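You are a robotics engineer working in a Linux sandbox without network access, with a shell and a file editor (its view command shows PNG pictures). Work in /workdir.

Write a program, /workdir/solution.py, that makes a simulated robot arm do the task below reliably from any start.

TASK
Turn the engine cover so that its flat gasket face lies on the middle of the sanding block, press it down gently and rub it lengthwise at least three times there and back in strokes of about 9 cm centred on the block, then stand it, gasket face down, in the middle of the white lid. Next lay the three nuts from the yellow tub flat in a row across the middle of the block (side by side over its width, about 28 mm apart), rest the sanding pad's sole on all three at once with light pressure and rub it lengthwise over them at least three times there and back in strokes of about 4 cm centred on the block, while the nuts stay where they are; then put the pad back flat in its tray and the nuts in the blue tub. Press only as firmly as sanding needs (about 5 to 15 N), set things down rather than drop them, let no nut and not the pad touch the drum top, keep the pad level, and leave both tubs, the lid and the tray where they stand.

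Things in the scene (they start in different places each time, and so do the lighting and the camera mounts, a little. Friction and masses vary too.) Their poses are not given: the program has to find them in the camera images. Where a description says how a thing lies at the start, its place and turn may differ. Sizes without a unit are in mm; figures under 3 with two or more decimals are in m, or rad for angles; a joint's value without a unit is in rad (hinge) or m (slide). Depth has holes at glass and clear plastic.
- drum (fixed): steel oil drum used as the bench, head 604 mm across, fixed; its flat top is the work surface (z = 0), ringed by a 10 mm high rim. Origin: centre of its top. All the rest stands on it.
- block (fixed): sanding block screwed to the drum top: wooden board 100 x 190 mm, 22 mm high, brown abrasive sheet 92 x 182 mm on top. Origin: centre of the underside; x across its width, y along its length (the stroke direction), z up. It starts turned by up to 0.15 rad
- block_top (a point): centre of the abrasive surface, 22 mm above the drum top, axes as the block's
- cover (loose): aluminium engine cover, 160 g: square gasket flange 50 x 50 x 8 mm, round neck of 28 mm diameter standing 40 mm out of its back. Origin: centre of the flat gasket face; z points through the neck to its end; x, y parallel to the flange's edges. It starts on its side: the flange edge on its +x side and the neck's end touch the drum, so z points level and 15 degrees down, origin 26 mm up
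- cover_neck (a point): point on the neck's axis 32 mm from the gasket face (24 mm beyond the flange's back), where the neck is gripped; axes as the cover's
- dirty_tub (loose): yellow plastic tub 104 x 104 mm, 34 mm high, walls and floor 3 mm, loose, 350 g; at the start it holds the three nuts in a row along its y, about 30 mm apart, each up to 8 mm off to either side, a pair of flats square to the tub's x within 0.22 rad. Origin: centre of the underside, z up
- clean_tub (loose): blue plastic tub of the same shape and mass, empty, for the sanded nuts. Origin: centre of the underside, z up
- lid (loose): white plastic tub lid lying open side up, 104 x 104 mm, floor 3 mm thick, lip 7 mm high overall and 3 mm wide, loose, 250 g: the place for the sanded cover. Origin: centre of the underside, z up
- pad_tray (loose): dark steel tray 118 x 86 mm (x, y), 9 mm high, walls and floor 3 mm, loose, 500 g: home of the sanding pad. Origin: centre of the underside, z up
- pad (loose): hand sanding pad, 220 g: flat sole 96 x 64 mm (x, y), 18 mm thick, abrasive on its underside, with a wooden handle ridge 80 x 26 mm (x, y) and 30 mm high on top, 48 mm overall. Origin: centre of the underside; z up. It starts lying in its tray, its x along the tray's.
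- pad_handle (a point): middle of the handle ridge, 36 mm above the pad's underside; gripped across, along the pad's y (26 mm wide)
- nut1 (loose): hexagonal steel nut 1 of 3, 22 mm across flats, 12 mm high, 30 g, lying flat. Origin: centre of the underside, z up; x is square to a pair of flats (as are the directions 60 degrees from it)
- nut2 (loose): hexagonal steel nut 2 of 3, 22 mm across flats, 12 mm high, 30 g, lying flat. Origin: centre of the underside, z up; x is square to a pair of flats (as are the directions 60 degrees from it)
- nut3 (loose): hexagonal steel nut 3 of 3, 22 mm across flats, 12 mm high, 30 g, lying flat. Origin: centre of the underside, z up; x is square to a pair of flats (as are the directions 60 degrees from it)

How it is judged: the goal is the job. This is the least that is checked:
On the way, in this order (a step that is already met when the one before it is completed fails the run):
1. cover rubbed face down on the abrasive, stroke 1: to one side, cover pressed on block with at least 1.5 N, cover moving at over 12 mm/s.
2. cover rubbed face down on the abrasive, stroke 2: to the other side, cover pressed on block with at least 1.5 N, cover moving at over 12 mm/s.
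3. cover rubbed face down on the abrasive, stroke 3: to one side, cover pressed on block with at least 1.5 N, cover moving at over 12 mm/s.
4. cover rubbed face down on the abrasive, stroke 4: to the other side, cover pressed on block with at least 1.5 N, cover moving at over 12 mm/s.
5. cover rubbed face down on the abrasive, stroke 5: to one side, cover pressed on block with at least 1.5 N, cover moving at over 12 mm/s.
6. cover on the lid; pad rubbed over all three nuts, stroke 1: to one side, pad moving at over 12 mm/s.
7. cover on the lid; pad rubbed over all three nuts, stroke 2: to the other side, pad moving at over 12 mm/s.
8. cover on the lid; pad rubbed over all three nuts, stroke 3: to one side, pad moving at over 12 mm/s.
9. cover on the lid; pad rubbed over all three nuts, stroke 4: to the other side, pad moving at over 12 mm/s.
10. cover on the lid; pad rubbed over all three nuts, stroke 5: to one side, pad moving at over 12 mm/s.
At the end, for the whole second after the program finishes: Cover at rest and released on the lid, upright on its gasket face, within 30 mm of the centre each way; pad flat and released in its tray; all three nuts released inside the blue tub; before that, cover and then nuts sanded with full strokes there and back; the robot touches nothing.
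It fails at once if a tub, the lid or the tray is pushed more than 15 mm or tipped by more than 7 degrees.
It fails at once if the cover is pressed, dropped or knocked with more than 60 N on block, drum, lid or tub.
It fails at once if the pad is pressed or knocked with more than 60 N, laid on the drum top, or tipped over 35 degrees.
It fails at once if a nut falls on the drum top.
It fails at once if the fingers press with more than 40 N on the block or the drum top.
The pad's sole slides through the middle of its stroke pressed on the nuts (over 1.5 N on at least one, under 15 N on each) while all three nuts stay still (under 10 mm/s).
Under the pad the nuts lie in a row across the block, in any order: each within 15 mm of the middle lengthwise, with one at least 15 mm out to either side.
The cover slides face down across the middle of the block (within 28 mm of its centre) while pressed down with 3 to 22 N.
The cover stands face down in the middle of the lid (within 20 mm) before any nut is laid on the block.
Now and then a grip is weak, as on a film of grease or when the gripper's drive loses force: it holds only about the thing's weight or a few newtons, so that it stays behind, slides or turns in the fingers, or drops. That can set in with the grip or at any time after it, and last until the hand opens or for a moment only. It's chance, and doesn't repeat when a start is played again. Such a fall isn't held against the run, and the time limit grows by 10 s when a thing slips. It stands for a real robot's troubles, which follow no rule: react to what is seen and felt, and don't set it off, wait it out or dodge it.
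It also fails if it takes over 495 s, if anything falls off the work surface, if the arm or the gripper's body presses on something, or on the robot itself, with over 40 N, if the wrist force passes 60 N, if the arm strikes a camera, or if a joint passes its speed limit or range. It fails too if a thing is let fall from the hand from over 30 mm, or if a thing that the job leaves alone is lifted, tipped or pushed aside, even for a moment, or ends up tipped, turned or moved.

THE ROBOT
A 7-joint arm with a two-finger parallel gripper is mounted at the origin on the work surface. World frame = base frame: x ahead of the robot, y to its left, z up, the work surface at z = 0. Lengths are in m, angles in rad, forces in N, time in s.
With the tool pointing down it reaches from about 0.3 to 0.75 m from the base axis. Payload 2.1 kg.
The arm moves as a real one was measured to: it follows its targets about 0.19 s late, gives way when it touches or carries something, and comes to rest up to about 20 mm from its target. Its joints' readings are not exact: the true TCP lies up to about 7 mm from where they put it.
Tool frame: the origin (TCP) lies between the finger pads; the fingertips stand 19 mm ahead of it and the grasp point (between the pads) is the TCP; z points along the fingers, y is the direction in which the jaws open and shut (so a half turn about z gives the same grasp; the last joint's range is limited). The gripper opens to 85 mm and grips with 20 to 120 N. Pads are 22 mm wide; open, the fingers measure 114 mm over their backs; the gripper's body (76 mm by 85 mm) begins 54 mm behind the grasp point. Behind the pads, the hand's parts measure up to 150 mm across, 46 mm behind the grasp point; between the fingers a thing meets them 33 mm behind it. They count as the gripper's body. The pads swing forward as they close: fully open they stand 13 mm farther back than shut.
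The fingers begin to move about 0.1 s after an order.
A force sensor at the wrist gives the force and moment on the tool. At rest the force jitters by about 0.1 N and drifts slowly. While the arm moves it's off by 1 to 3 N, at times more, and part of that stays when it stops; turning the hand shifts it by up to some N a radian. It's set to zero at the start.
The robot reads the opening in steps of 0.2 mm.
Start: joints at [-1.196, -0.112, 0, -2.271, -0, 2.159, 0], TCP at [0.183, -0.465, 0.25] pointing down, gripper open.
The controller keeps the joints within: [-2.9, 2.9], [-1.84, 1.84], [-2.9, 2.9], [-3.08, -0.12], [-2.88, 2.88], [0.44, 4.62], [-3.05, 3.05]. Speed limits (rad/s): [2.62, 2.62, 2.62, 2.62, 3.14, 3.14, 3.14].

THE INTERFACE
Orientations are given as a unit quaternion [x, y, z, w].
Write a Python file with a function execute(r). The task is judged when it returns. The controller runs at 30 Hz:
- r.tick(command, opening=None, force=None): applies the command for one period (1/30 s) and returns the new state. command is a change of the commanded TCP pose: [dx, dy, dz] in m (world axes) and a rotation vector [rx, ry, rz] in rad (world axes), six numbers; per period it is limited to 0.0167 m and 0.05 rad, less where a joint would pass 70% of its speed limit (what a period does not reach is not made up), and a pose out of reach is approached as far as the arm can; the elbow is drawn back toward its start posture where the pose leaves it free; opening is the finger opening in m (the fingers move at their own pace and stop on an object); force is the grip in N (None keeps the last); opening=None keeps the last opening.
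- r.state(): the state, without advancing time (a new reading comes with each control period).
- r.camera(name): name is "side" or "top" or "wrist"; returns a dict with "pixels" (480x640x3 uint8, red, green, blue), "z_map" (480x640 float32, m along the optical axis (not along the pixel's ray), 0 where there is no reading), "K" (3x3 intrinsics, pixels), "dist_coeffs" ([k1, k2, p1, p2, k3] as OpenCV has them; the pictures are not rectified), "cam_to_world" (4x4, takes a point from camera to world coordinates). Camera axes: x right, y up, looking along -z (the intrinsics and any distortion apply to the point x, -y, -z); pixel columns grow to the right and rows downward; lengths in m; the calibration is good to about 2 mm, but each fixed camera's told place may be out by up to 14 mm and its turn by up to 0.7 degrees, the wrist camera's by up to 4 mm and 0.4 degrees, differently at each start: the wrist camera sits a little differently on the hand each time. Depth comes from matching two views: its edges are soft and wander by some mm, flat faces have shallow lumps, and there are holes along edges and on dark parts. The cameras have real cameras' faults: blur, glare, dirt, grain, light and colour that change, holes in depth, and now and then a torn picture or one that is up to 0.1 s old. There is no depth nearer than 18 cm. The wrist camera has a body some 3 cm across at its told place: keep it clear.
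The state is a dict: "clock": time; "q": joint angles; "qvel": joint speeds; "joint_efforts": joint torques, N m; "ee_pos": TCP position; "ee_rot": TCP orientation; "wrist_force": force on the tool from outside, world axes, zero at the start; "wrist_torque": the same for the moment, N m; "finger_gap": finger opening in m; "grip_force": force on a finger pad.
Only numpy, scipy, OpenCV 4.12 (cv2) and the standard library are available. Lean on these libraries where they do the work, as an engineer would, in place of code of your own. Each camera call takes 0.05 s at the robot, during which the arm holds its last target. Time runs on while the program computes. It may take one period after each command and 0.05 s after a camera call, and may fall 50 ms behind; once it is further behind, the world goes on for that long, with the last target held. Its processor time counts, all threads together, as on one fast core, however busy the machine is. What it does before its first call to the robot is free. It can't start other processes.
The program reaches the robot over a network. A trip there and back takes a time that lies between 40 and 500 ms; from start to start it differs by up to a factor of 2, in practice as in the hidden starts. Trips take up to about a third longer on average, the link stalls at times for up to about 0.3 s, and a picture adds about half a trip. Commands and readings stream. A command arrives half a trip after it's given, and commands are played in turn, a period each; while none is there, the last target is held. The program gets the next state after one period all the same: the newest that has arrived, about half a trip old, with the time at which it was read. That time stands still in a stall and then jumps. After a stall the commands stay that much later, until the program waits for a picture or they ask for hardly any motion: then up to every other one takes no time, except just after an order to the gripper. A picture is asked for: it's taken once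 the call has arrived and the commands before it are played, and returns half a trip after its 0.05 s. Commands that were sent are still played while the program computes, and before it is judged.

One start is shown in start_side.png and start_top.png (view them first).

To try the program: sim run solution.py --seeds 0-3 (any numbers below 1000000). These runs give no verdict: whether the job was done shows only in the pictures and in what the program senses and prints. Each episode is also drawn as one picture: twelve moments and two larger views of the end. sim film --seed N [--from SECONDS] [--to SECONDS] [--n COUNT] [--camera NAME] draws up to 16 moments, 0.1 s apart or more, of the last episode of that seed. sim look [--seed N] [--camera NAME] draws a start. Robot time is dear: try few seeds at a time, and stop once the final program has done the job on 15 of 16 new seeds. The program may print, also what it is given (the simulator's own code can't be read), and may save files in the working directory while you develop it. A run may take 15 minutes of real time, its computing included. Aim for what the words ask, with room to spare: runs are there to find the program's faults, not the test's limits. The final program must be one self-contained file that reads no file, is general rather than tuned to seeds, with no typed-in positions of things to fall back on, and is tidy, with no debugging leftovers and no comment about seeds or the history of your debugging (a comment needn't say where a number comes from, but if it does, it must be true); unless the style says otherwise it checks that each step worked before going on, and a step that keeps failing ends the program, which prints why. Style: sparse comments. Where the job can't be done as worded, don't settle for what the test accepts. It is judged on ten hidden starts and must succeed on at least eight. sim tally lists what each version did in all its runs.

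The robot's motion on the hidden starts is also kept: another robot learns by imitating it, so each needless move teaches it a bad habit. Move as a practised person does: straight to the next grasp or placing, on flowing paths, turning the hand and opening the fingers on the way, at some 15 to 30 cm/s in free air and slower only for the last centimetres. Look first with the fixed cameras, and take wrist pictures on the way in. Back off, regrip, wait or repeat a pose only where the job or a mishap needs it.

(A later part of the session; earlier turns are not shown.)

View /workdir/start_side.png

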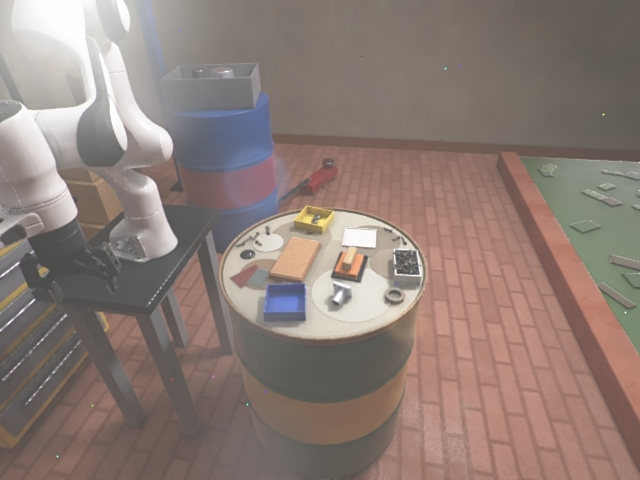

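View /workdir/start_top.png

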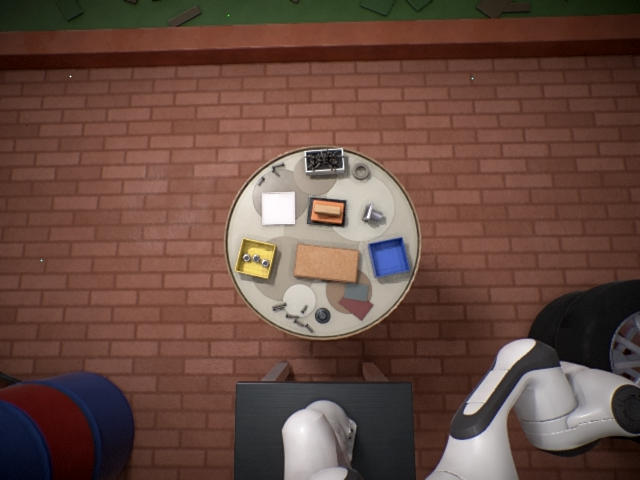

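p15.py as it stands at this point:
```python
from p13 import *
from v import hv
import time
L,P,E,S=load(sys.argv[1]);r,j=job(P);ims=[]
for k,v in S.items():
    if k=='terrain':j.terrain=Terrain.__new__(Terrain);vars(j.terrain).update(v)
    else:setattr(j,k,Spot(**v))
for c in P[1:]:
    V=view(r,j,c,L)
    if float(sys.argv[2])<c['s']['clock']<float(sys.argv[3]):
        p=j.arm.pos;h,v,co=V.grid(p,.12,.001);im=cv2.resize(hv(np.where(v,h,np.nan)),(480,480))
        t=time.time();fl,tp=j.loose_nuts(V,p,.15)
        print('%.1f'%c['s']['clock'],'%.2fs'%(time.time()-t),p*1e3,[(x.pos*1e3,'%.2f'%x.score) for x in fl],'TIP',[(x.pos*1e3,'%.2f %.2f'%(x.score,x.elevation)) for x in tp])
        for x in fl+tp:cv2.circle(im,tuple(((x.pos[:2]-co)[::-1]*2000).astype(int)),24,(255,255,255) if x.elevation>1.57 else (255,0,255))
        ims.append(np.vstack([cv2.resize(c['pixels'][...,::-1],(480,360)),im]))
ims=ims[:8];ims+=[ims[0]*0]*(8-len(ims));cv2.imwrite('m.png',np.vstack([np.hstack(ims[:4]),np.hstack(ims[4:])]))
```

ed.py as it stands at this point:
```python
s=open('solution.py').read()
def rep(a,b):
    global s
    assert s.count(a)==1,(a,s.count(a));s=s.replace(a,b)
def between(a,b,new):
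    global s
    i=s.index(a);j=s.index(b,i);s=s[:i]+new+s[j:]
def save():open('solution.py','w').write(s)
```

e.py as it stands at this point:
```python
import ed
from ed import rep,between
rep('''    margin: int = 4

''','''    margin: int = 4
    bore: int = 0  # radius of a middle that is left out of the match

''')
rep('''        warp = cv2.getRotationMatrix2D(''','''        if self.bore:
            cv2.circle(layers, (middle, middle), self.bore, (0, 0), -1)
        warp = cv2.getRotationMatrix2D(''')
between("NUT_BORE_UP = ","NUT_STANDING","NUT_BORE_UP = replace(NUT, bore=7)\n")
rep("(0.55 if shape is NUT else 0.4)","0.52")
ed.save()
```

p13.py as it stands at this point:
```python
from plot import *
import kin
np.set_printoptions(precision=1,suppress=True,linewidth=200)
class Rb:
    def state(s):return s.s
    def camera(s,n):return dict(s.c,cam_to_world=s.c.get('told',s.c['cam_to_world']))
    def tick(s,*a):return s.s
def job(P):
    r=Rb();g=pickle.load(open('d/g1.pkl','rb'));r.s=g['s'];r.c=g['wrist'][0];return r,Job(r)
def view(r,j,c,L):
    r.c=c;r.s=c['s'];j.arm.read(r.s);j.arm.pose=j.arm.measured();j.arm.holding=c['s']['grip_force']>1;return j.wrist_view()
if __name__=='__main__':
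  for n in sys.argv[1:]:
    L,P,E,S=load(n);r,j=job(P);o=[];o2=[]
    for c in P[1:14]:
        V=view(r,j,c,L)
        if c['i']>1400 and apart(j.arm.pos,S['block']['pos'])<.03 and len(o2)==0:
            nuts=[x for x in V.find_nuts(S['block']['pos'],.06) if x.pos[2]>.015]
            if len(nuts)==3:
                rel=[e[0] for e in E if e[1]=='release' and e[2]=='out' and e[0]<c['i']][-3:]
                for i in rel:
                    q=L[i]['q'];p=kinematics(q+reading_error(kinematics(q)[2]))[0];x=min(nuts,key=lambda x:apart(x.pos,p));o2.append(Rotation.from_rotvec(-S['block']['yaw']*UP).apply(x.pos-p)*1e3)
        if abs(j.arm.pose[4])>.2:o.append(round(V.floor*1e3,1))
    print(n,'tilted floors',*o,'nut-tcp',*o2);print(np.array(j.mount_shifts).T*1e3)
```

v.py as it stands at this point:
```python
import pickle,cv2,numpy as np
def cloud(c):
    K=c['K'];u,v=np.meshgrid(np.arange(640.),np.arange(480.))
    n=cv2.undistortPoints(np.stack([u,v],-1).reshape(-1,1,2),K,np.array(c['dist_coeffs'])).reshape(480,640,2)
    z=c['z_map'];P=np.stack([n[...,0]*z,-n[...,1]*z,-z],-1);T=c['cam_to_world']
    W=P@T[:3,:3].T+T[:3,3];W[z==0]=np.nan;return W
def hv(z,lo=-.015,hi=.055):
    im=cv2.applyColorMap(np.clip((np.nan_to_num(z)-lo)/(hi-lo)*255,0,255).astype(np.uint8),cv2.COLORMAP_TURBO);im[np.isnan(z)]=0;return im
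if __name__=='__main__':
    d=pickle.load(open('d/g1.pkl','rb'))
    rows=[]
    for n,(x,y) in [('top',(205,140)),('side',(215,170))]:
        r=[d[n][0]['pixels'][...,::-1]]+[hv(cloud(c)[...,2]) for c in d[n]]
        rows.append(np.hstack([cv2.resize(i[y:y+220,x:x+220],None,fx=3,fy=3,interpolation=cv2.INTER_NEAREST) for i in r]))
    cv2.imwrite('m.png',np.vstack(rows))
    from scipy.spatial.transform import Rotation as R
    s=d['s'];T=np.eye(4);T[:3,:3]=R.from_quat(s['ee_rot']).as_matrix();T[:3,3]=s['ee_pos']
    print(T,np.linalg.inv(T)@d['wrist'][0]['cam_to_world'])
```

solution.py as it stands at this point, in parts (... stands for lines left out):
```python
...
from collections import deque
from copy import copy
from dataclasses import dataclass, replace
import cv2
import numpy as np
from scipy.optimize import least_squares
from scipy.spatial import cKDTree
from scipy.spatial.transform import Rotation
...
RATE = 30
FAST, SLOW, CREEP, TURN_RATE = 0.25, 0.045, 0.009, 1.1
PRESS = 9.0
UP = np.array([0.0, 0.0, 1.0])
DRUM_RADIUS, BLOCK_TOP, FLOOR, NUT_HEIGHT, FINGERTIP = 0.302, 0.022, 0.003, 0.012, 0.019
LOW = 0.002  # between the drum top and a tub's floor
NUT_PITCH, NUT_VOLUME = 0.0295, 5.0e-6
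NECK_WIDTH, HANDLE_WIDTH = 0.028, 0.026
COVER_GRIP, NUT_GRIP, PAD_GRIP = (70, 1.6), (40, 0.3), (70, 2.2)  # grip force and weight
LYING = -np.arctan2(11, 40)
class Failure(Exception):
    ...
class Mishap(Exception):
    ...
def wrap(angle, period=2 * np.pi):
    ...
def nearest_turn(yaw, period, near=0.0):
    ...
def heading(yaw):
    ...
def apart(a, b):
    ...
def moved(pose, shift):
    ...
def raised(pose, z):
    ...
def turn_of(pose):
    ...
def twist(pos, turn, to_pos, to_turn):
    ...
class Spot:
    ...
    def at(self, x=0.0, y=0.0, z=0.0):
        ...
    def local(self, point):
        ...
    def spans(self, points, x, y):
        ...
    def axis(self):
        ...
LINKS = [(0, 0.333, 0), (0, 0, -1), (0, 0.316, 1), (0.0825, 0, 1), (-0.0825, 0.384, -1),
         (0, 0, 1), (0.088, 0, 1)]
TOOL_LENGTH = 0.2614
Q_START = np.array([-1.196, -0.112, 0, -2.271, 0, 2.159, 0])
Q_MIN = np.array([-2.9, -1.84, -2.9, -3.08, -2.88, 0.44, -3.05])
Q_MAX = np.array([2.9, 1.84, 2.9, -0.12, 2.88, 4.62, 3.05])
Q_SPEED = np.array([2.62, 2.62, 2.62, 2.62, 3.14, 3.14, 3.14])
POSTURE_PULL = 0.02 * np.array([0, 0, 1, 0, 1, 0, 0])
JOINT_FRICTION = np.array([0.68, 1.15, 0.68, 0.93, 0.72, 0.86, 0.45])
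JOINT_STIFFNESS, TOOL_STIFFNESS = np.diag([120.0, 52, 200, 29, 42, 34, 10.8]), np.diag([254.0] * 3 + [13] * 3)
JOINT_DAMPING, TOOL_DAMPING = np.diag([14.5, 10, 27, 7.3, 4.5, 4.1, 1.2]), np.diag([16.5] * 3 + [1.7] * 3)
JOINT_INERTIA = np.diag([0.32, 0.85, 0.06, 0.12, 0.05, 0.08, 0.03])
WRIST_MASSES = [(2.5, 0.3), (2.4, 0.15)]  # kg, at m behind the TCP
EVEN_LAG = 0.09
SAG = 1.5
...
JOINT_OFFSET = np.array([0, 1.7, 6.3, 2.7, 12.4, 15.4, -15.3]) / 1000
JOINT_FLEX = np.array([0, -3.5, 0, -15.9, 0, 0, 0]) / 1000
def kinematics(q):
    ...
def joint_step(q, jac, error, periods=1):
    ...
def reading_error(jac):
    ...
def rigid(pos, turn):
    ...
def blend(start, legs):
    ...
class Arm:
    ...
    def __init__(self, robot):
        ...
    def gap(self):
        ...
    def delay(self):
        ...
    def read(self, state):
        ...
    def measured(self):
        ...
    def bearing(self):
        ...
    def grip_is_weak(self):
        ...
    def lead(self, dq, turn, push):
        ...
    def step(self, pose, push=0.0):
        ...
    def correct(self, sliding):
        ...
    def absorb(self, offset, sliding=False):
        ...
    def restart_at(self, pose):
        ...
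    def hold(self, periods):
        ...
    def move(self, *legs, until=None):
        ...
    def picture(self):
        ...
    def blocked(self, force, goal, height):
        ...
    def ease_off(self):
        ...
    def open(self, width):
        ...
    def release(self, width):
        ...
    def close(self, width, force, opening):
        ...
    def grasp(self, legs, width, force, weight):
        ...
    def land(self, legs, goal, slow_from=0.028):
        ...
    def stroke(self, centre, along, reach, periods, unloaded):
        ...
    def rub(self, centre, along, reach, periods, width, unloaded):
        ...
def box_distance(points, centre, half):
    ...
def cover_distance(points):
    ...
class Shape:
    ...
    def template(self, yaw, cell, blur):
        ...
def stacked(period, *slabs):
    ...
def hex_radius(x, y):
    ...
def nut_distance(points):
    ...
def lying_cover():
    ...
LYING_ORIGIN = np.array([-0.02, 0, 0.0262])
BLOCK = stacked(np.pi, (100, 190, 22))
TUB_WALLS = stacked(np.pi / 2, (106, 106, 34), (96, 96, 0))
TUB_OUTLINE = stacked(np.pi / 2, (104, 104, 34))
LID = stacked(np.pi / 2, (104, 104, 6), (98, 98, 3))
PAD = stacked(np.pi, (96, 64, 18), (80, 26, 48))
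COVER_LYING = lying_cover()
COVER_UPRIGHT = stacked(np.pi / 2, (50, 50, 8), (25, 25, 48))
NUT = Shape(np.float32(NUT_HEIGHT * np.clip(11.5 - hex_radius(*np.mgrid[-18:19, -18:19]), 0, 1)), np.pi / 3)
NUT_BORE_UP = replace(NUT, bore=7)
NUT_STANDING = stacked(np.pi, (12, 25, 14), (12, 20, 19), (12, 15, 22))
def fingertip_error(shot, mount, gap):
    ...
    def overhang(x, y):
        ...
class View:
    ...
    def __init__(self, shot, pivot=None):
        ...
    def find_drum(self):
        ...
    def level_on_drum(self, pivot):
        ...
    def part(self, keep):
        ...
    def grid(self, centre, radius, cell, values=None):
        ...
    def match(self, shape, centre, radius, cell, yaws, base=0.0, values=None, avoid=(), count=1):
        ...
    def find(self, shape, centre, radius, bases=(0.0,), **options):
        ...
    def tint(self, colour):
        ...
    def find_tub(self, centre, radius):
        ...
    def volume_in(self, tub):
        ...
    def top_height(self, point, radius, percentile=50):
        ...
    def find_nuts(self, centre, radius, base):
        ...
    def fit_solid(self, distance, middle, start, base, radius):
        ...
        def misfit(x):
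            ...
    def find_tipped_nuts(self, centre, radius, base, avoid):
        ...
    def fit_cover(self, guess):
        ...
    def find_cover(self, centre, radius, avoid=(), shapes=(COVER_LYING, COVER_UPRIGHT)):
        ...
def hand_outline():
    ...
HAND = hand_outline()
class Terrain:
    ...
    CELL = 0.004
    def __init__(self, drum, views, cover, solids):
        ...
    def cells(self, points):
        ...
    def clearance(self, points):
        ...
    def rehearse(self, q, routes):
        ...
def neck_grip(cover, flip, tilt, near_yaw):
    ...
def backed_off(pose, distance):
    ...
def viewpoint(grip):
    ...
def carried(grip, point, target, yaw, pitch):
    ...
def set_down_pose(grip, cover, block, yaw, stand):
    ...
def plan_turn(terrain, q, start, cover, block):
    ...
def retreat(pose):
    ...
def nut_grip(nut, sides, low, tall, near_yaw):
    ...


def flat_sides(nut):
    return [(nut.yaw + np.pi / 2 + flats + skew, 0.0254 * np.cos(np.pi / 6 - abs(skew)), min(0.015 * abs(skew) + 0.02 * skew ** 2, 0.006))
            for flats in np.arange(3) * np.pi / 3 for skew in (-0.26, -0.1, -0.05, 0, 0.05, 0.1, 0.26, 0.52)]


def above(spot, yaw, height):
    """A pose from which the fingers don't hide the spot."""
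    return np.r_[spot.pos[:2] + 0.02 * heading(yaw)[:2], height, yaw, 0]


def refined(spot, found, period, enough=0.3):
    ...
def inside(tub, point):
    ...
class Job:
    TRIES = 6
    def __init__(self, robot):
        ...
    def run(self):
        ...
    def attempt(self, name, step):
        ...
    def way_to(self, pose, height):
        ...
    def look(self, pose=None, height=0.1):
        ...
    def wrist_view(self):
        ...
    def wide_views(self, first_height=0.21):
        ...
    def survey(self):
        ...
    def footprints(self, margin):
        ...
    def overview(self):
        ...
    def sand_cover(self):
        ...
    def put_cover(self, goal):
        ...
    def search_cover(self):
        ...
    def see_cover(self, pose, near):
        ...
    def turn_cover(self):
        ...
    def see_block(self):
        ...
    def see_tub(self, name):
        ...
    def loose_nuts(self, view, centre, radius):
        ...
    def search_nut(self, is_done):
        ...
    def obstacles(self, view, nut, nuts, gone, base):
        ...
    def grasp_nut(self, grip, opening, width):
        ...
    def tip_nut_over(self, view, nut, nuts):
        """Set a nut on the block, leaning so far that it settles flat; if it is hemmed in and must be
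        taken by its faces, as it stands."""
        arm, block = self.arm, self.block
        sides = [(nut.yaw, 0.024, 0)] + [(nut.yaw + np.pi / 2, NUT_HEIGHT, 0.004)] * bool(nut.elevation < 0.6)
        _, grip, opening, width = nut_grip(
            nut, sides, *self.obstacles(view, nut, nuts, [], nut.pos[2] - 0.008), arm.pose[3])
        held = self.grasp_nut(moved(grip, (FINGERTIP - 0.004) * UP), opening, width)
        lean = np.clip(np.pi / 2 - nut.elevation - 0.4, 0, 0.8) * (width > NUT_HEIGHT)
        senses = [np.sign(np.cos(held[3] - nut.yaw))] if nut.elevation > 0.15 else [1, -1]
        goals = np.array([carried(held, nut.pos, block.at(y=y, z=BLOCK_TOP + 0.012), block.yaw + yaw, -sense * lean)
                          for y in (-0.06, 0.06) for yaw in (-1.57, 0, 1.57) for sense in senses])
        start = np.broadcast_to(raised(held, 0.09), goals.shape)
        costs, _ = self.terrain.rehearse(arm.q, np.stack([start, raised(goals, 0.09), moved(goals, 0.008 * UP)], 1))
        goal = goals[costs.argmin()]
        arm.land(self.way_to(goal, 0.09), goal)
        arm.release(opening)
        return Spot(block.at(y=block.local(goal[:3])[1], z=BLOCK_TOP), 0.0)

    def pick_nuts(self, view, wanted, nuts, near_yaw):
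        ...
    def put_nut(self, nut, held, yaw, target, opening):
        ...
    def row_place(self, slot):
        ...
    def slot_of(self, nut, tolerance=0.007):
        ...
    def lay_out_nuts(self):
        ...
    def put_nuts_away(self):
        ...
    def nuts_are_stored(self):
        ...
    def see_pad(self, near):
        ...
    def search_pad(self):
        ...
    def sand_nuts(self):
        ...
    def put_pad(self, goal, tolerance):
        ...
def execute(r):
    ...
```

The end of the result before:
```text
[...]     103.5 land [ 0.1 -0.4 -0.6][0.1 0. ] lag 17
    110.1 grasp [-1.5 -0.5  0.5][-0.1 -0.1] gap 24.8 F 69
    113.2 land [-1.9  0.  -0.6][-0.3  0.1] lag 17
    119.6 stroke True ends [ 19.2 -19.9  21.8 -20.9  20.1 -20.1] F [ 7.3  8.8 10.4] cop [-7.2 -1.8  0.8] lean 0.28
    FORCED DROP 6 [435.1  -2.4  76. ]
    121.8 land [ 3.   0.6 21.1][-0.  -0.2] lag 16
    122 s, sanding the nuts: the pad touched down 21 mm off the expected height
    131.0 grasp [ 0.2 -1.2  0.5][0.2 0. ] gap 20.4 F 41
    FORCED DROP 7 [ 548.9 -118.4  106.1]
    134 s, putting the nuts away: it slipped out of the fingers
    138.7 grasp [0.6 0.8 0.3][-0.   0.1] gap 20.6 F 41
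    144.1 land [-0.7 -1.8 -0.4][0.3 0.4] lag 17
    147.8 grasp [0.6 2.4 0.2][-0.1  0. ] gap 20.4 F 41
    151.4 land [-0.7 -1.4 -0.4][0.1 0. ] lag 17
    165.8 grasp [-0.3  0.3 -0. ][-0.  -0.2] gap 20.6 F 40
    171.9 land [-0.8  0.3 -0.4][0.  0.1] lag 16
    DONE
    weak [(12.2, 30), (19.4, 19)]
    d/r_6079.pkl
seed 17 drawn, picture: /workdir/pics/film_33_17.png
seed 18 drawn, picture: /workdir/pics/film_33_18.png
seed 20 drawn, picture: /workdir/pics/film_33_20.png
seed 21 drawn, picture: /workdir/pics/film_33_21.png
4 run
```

```bash
cd /workdir && python3 p15.py 7893 37 64; cp m.png m2.png; python3 p15.py 6079 33 58
```

View /workdir/m2.png

View /workdir/m.png

```text
38.3 0.46s [520.9  -3.7 124.1] [(array([496.9,  -5.7,  21.3]), '0.88'), (array([467.9,  -4.7,  21.2]), '0.86')] TIP [(array([514.8, 107.3,  10.4]), '0.91 0.00')]
41.5 0.39s [490.  200.9 111. ] [] TIP [(array([515.1, 106.5,  10.4]), '1.00 0.03')]
44.6 0.42s [519.9  55.5 141.9] [(array([495.9,  -4.5,  21.1]), '0.86'), (array([466.9,  -4.5,  21.1]), '0.85')] TIP [(array([513.6, 107.4,  10.2]), '1.00 0.03')]
46.8 0.45s [531.9 108.  116. ] [(array([495.9,  -4. ,  21.1]), '0.88'), (array([466.9,  -4. ,  21.1]), '0.84')] TIP [(array([514.3, 108.3,  10.5]), '1.00 0.03')]
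52.9 0.42s [520.5  -6.2 126. ] [(array([496.5,  -5.2,  21.2]), '0.88'), (array([467.5,  -4.2,  21.4]), '0.85')] TIP [(array([516.2, 111.3,  16.9]), '0.76 1.32')]
56.1 0.40s [489.9 201.6 110.9] [] TIP [(array([515.1, 106.1,  10.4]), '0.99 0.05')]
59.4 0.40s [539.5  99.4 141.3] [(array([495.5,  -4.6,  21.2]), '0.85'), (array([467.5,  -4.6,  21.1]), '0.85')] TIP [(array([514.3, 108.1,  10.3]), '1.00 0.03')]
61.4 0.44s [533.6 106.7 114.5] [(array([496.6,  -4.3,  21.1]), '0.85'), (array([467.6,  -3.3,  21.1]), '0.86')] TIP [(array([514.1, 108. ,  10.4]), '1.00 0.03')]
34.4 0.29s [460.3  -3.3 125.7] [(array([438.3,  -4.3,  21.7]), '0.85'), (array([409.3,  -1.3,  21.7]), '0.84')] TIP [(array([478.6, 136.2,  10. ]), '1.00 0.05')]
37.2 0.25s [495.8 227.5 110.4] [] TIP [(array([477.6, 131.9,  10.3]), '1.00 0.00')]
39.9 0.30s [490.7  48.8 141.2] [(array([437.7,  -4.2,  21.6]), '0.88'), (array([408.7,  -1.2,  21.5]), '0.75')] TIP [(array([477.9, 136.6,  10.4]), '1.00 0.02')]
41.8 0.34s [493.8 137.1 115.3] [(array([437.8,  -2.9,  21.5]), '0.77'), (array([408.8,   0.1,  21.2]), '0.60')] TIP [(array([479.6, 136.6,  10.6]), '1.00 0.01')]
46.2 0.33s [459.5  -4.  125.9] [(array([437.5,  -4. ,  21.7]), '0.88'), (array([408.5,  -1. ,  21.7]), '0.83')] TIP [(array([477.9, 136.7,   9.9]), '1.00 0.05')]
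49.1 0.24s [494.  226.3 110. ] [] TIP [(array([480. , 133.7,  10.3]), '1.00 0.00')]
51.8 0.33s [511.  124.9 140.8] [(array([438. ,  -4.1,  21.6]), '0.86'), (array([409. ,  -1.1,  21.5]), '0.86')] TIP [(array([479. , 136.8,  10.7]), '1.00 0.00')]
53.5 0.27s [494.7 134.2 115. ] [(array([437.7,  -3.8,  21.6]), '0.82'), (array([408.7,   0.2,  21.2]), '0.75')] TIP [(array([478.9, 136.8,  10.5]), '1.00 0.03')]
57.8 0.27s [458.8  -3.6 125.4] [(array([437.8,  -4.6,  21.8]), '0.87'), (array([408.8,  -1.6,  21.7]), '0.86')] TIP [(array([478.5, 136.4,   9.9]), '1.00 0.03')]
```

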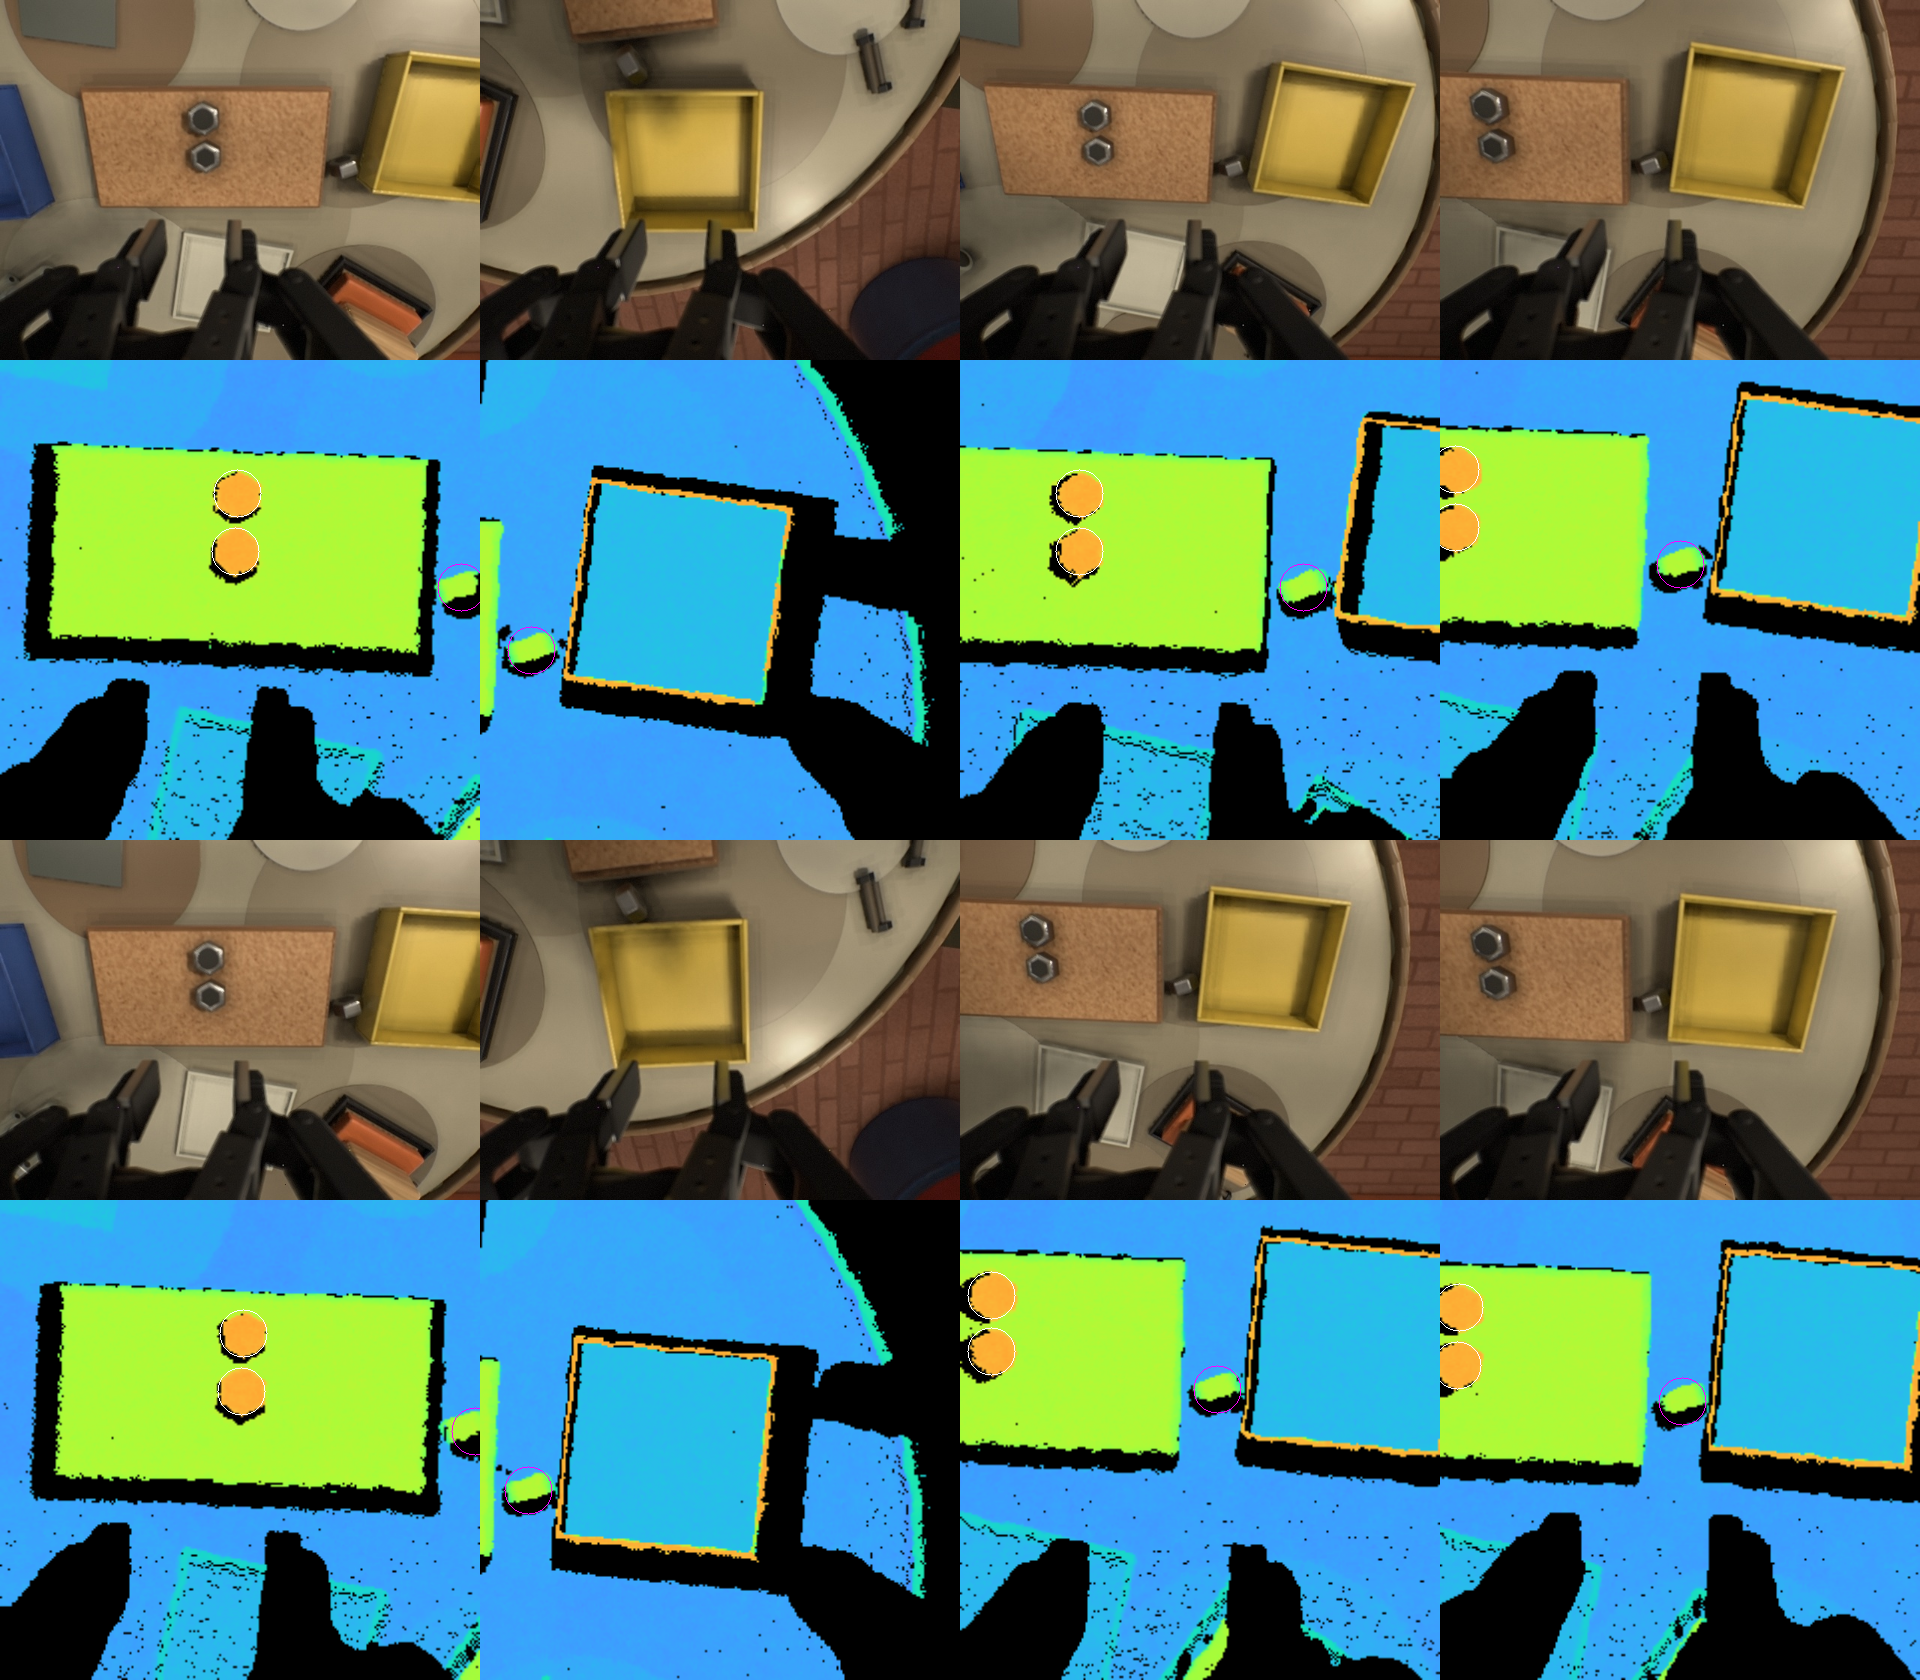

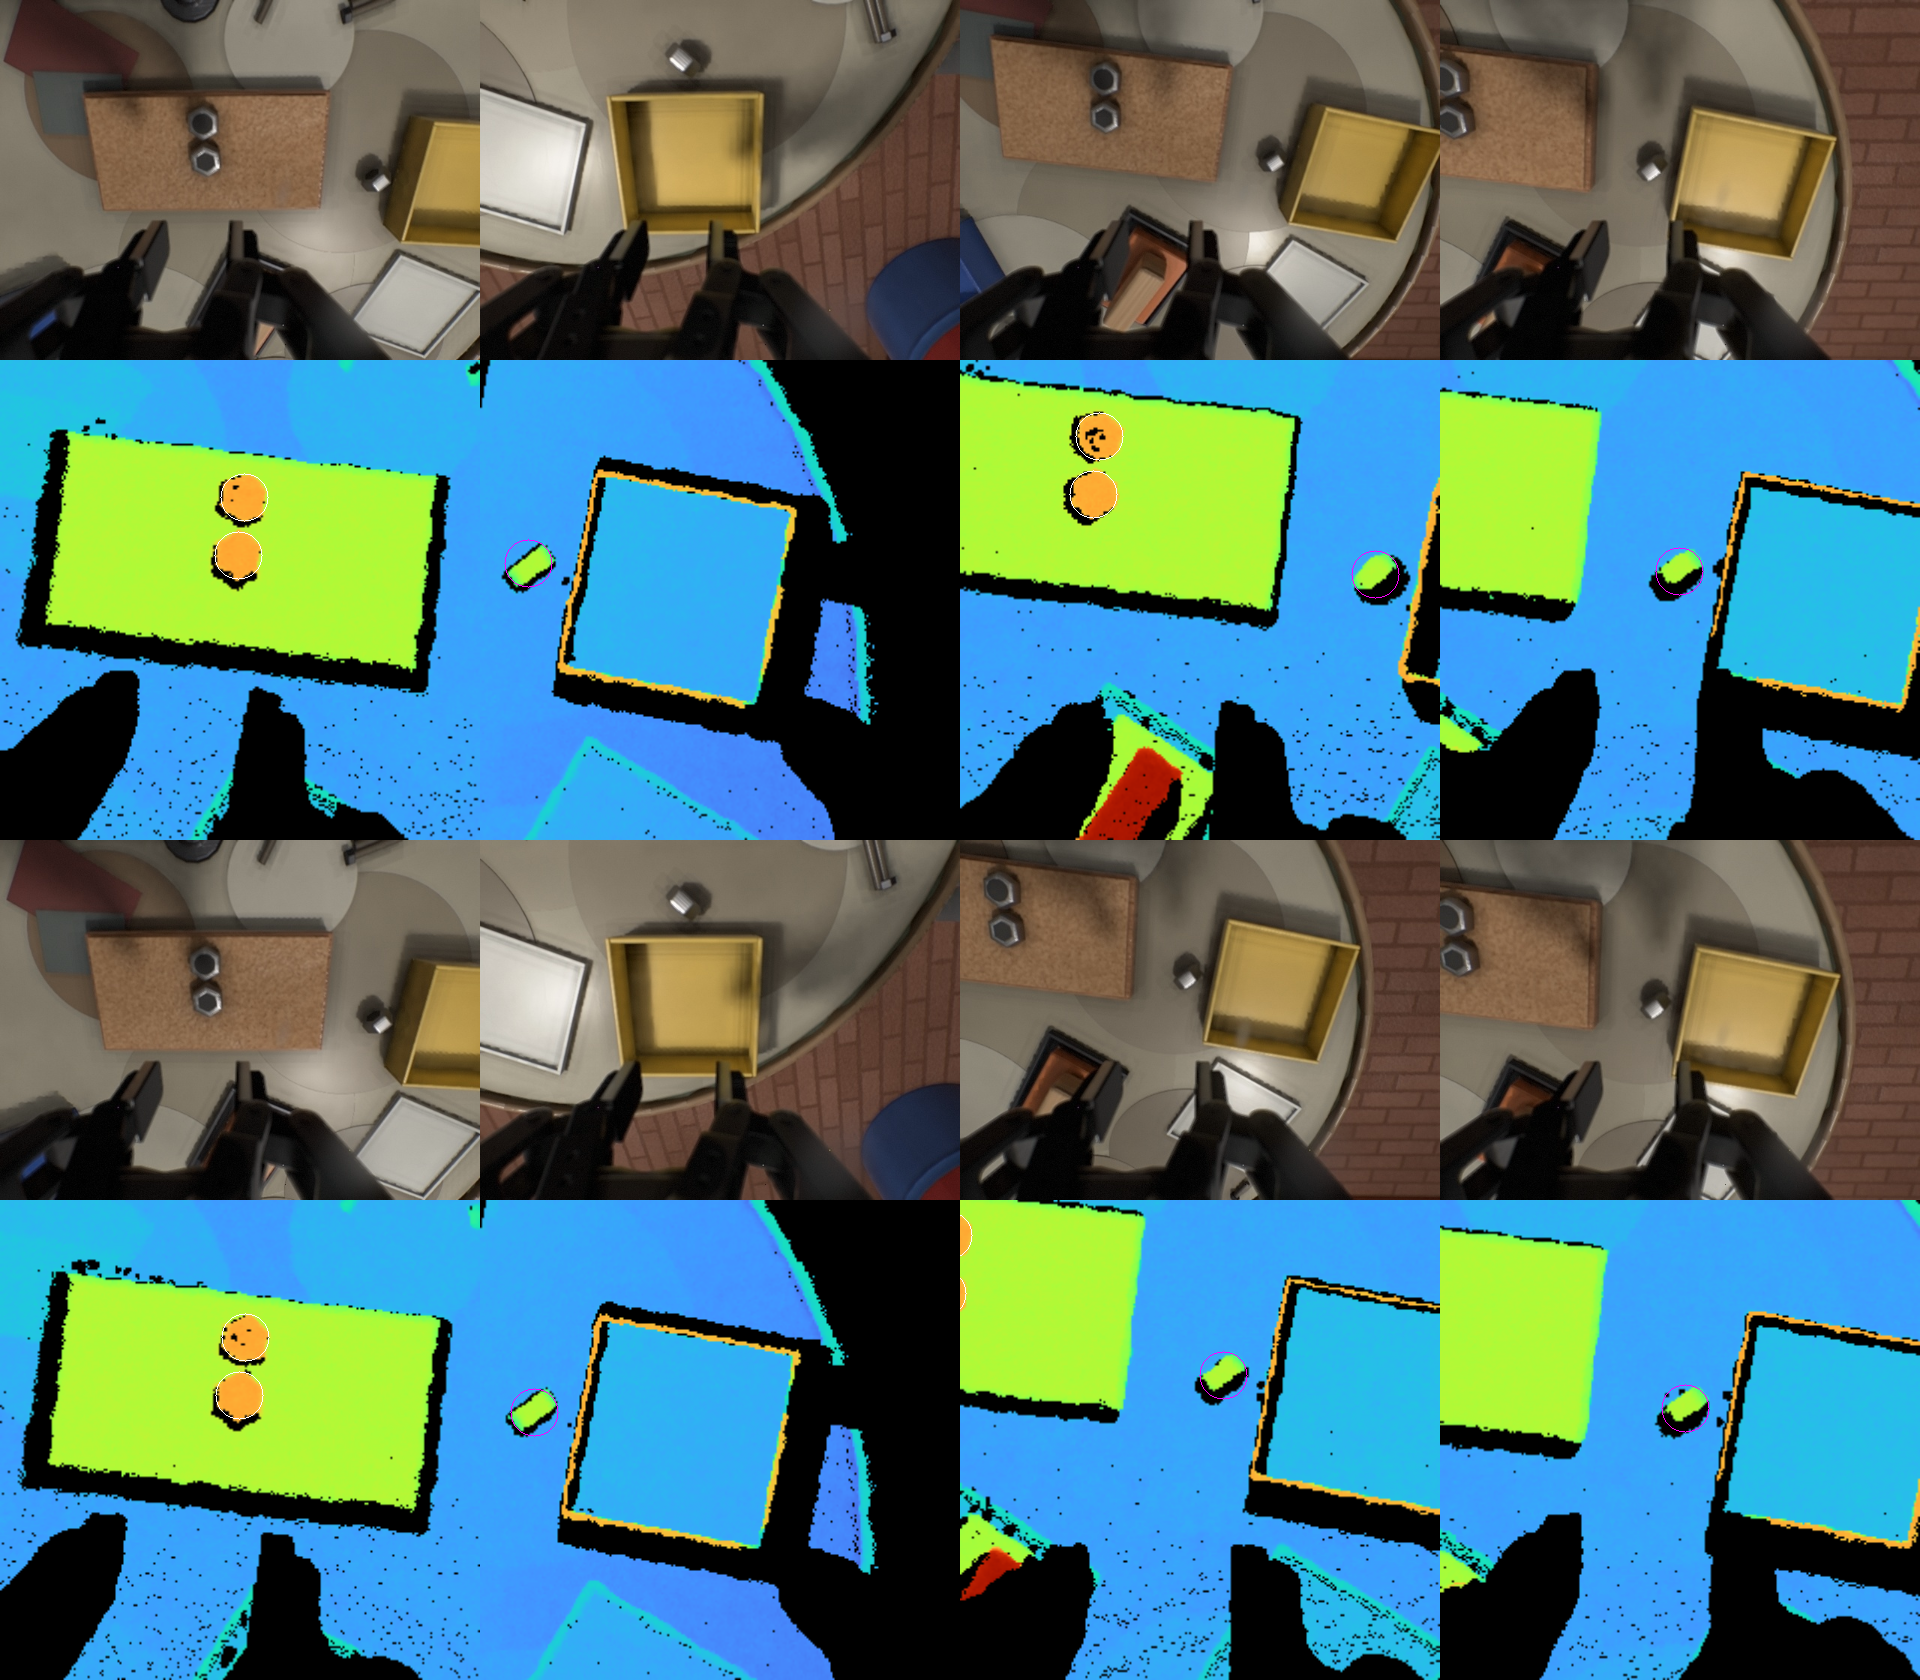

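```bash
cd /workdir && cat > e.py <<'EOF'
import ed
from ed import rep,between
rep('''def above(spot''','''def tipped_sides(nut):
    """Across the corners or, at a cost, on the faces; the closing fingers turn a skewed nut square."""
    sides = [(nut.yaw + skew, 0.025 + 0.005 * abs(skew), 0.008 * abs(skew)) for skew in (-0.3, -0.15, 0, 0.15, 0.3)]
    if nut.elevation < 0.6:
        sides += [(nut.yaw + np.pi / 2 + skew, NUT_HEIGHT * np.cos(skew) + 0.025 * np.sin(abs(skew)),
                   0.003 + 0.004 * abs(skew)) for skew in np.linspace(-0.75, 0.75, 11)]
    return sides


def above(spot''')
between("        sides = [(nut.yaw, 0.024, 0)]","        held = self.grasp_nut(moved(grip, (FINGERTIP - 0.004)",'''        _, grip, opening, _ = nut_grip(
            nut, tipped_sides(nut), *self.obstacles(view, nut, nuts, [], nut.pos[2] - 0.008), arm.pose[3])
        width = 0.024 if abs(wrap(grip[3] - nut.yaw, np.pi)) < 0.5 else NUT_HEIGHT
''')
ed.save()
EOF
python3 e.py
cat > p19.py <<'EOF'
from p13 import *
from v import hv
ims=[]
for n,t in ((7893,46.8),(7893,61.4),(6079,41.8),(6079,53.5)):
  L,P,E,S=load(n);r,j=job(P)
  for k,v in S.items():
    if k=='terrain':j.terrain=Terrain.__new__(Terrain);vars(j.terrain).update(v)
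    else:setattr(j,k,Spot(**v))
  for c in P[1:]:
    V=view(r,j,c,L)
    if abs(c['s']['clock']-t)<.2:
        fl,tp=j.loose_nuts(V,j.arm.pos,.06);nut=tp[0];low,tall=j.obstacles(V,nut,fl,[],nut.pos[2]-.008)
        h,v,co=V.grid(nut.pos,.06,.001);im=cv2.resize(hv(np.where(v,h,np.nan)),(484,484));px=lambda p:tuple(((np.array(p)[:2]-co)[::-1]*4000+2).astype(int))
        for p in tall:cv2.circle(im,px(p),1,(0,0,255))
        for sides,col in (([(nut.yaw,.024,0),(nut.yaw+np.pi/2,.012,.004)],(255,0,255)),(tipped_sides(nut),(255,255,255))):
            m,g,o,w=nut_grip(nut,sides,low,tall,0);print(n,t,'%.1f'%(m*1e3),np.degrees([g[3],nut.yaw]),o,w)
            for sg in (-1,1):cv2.polylines(im,[np.array([px(Spot(g[:3],g[3]).at(x,sg*y)) for x,y in ((-.011,o/2),(.011,o/2),(.011,o/2+.0145),(-.011,o/2+.0145))])],True,col)
        ims.append(im);i=c['i'];k=[e[0] for e in E if e[0]>i and e[1]=='picture'][1];z=min(L[i:k],key=lambda l:l['ee_pos'][2]);print(' actual',z['ee_pos']*1e3,np.degrees(z['ref'][3]),z['ref'][:3]*1e3)
cv2.imwrite('m.png',np.hstack(ims))
EOF
python3 p19.py; sim tally | tail -4
```

View /workdir/m.png

```text
7893 46.8 -11.6 [20.2 20.2] 0.041 0.024
7893 46.8 -11.4 [20.2 20.2] 0.042 0.025
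 actual [515.1 108.2  51.1] 19.882121727878758 [514.4 108.1  25.5]
7893 61.4 -11.4 [18. 18.] 0.035 0.024
7893 61.4 -11.3 [18. 18.] 0.036000000000000004 0.025
 actual [515.3 108.3  51.5] 5.905085735950613 [515.1  41.5 114.7]
6079 41.8 -7.7 [-55.  35.] 0.023 0.012
6079 41.8 -0.9 [82. 35.] 0.042821235427069206 0.025821235427069204
 actual [479.5 137.1  50.4] 32.04236298905298 [477.2 122.3  94.4]
6079 53.5 -7.6 [ -55. -145.] 0.023 0.012
6079 53.5 -0.9 [  82. -145.] 0.042821235427069206 0.025821235427069204
 actual [476.1 136.7  49.9] 31.791879867852774 [477.1 126.2  90.1]
version 10, dev.py: 4 runs, on seeds 18-21; peak wrist force 45 N, highest fall 52 mm, largest shift of a thing to be left alone 22 mm
version 11, dev.py: 2 runs, on seeds 19,21; peak wrist force 9 N, highest fall 30 mm, largest shift of a thing to be left alone 0 mm
version 12, dev.py: 4 runs, on seeds 17-18,20-21; peak wrist force 24 N, highest fall 65 mm, largest shift of a thing to be left alone 27 mm
The program as it stands hasn't run.
```

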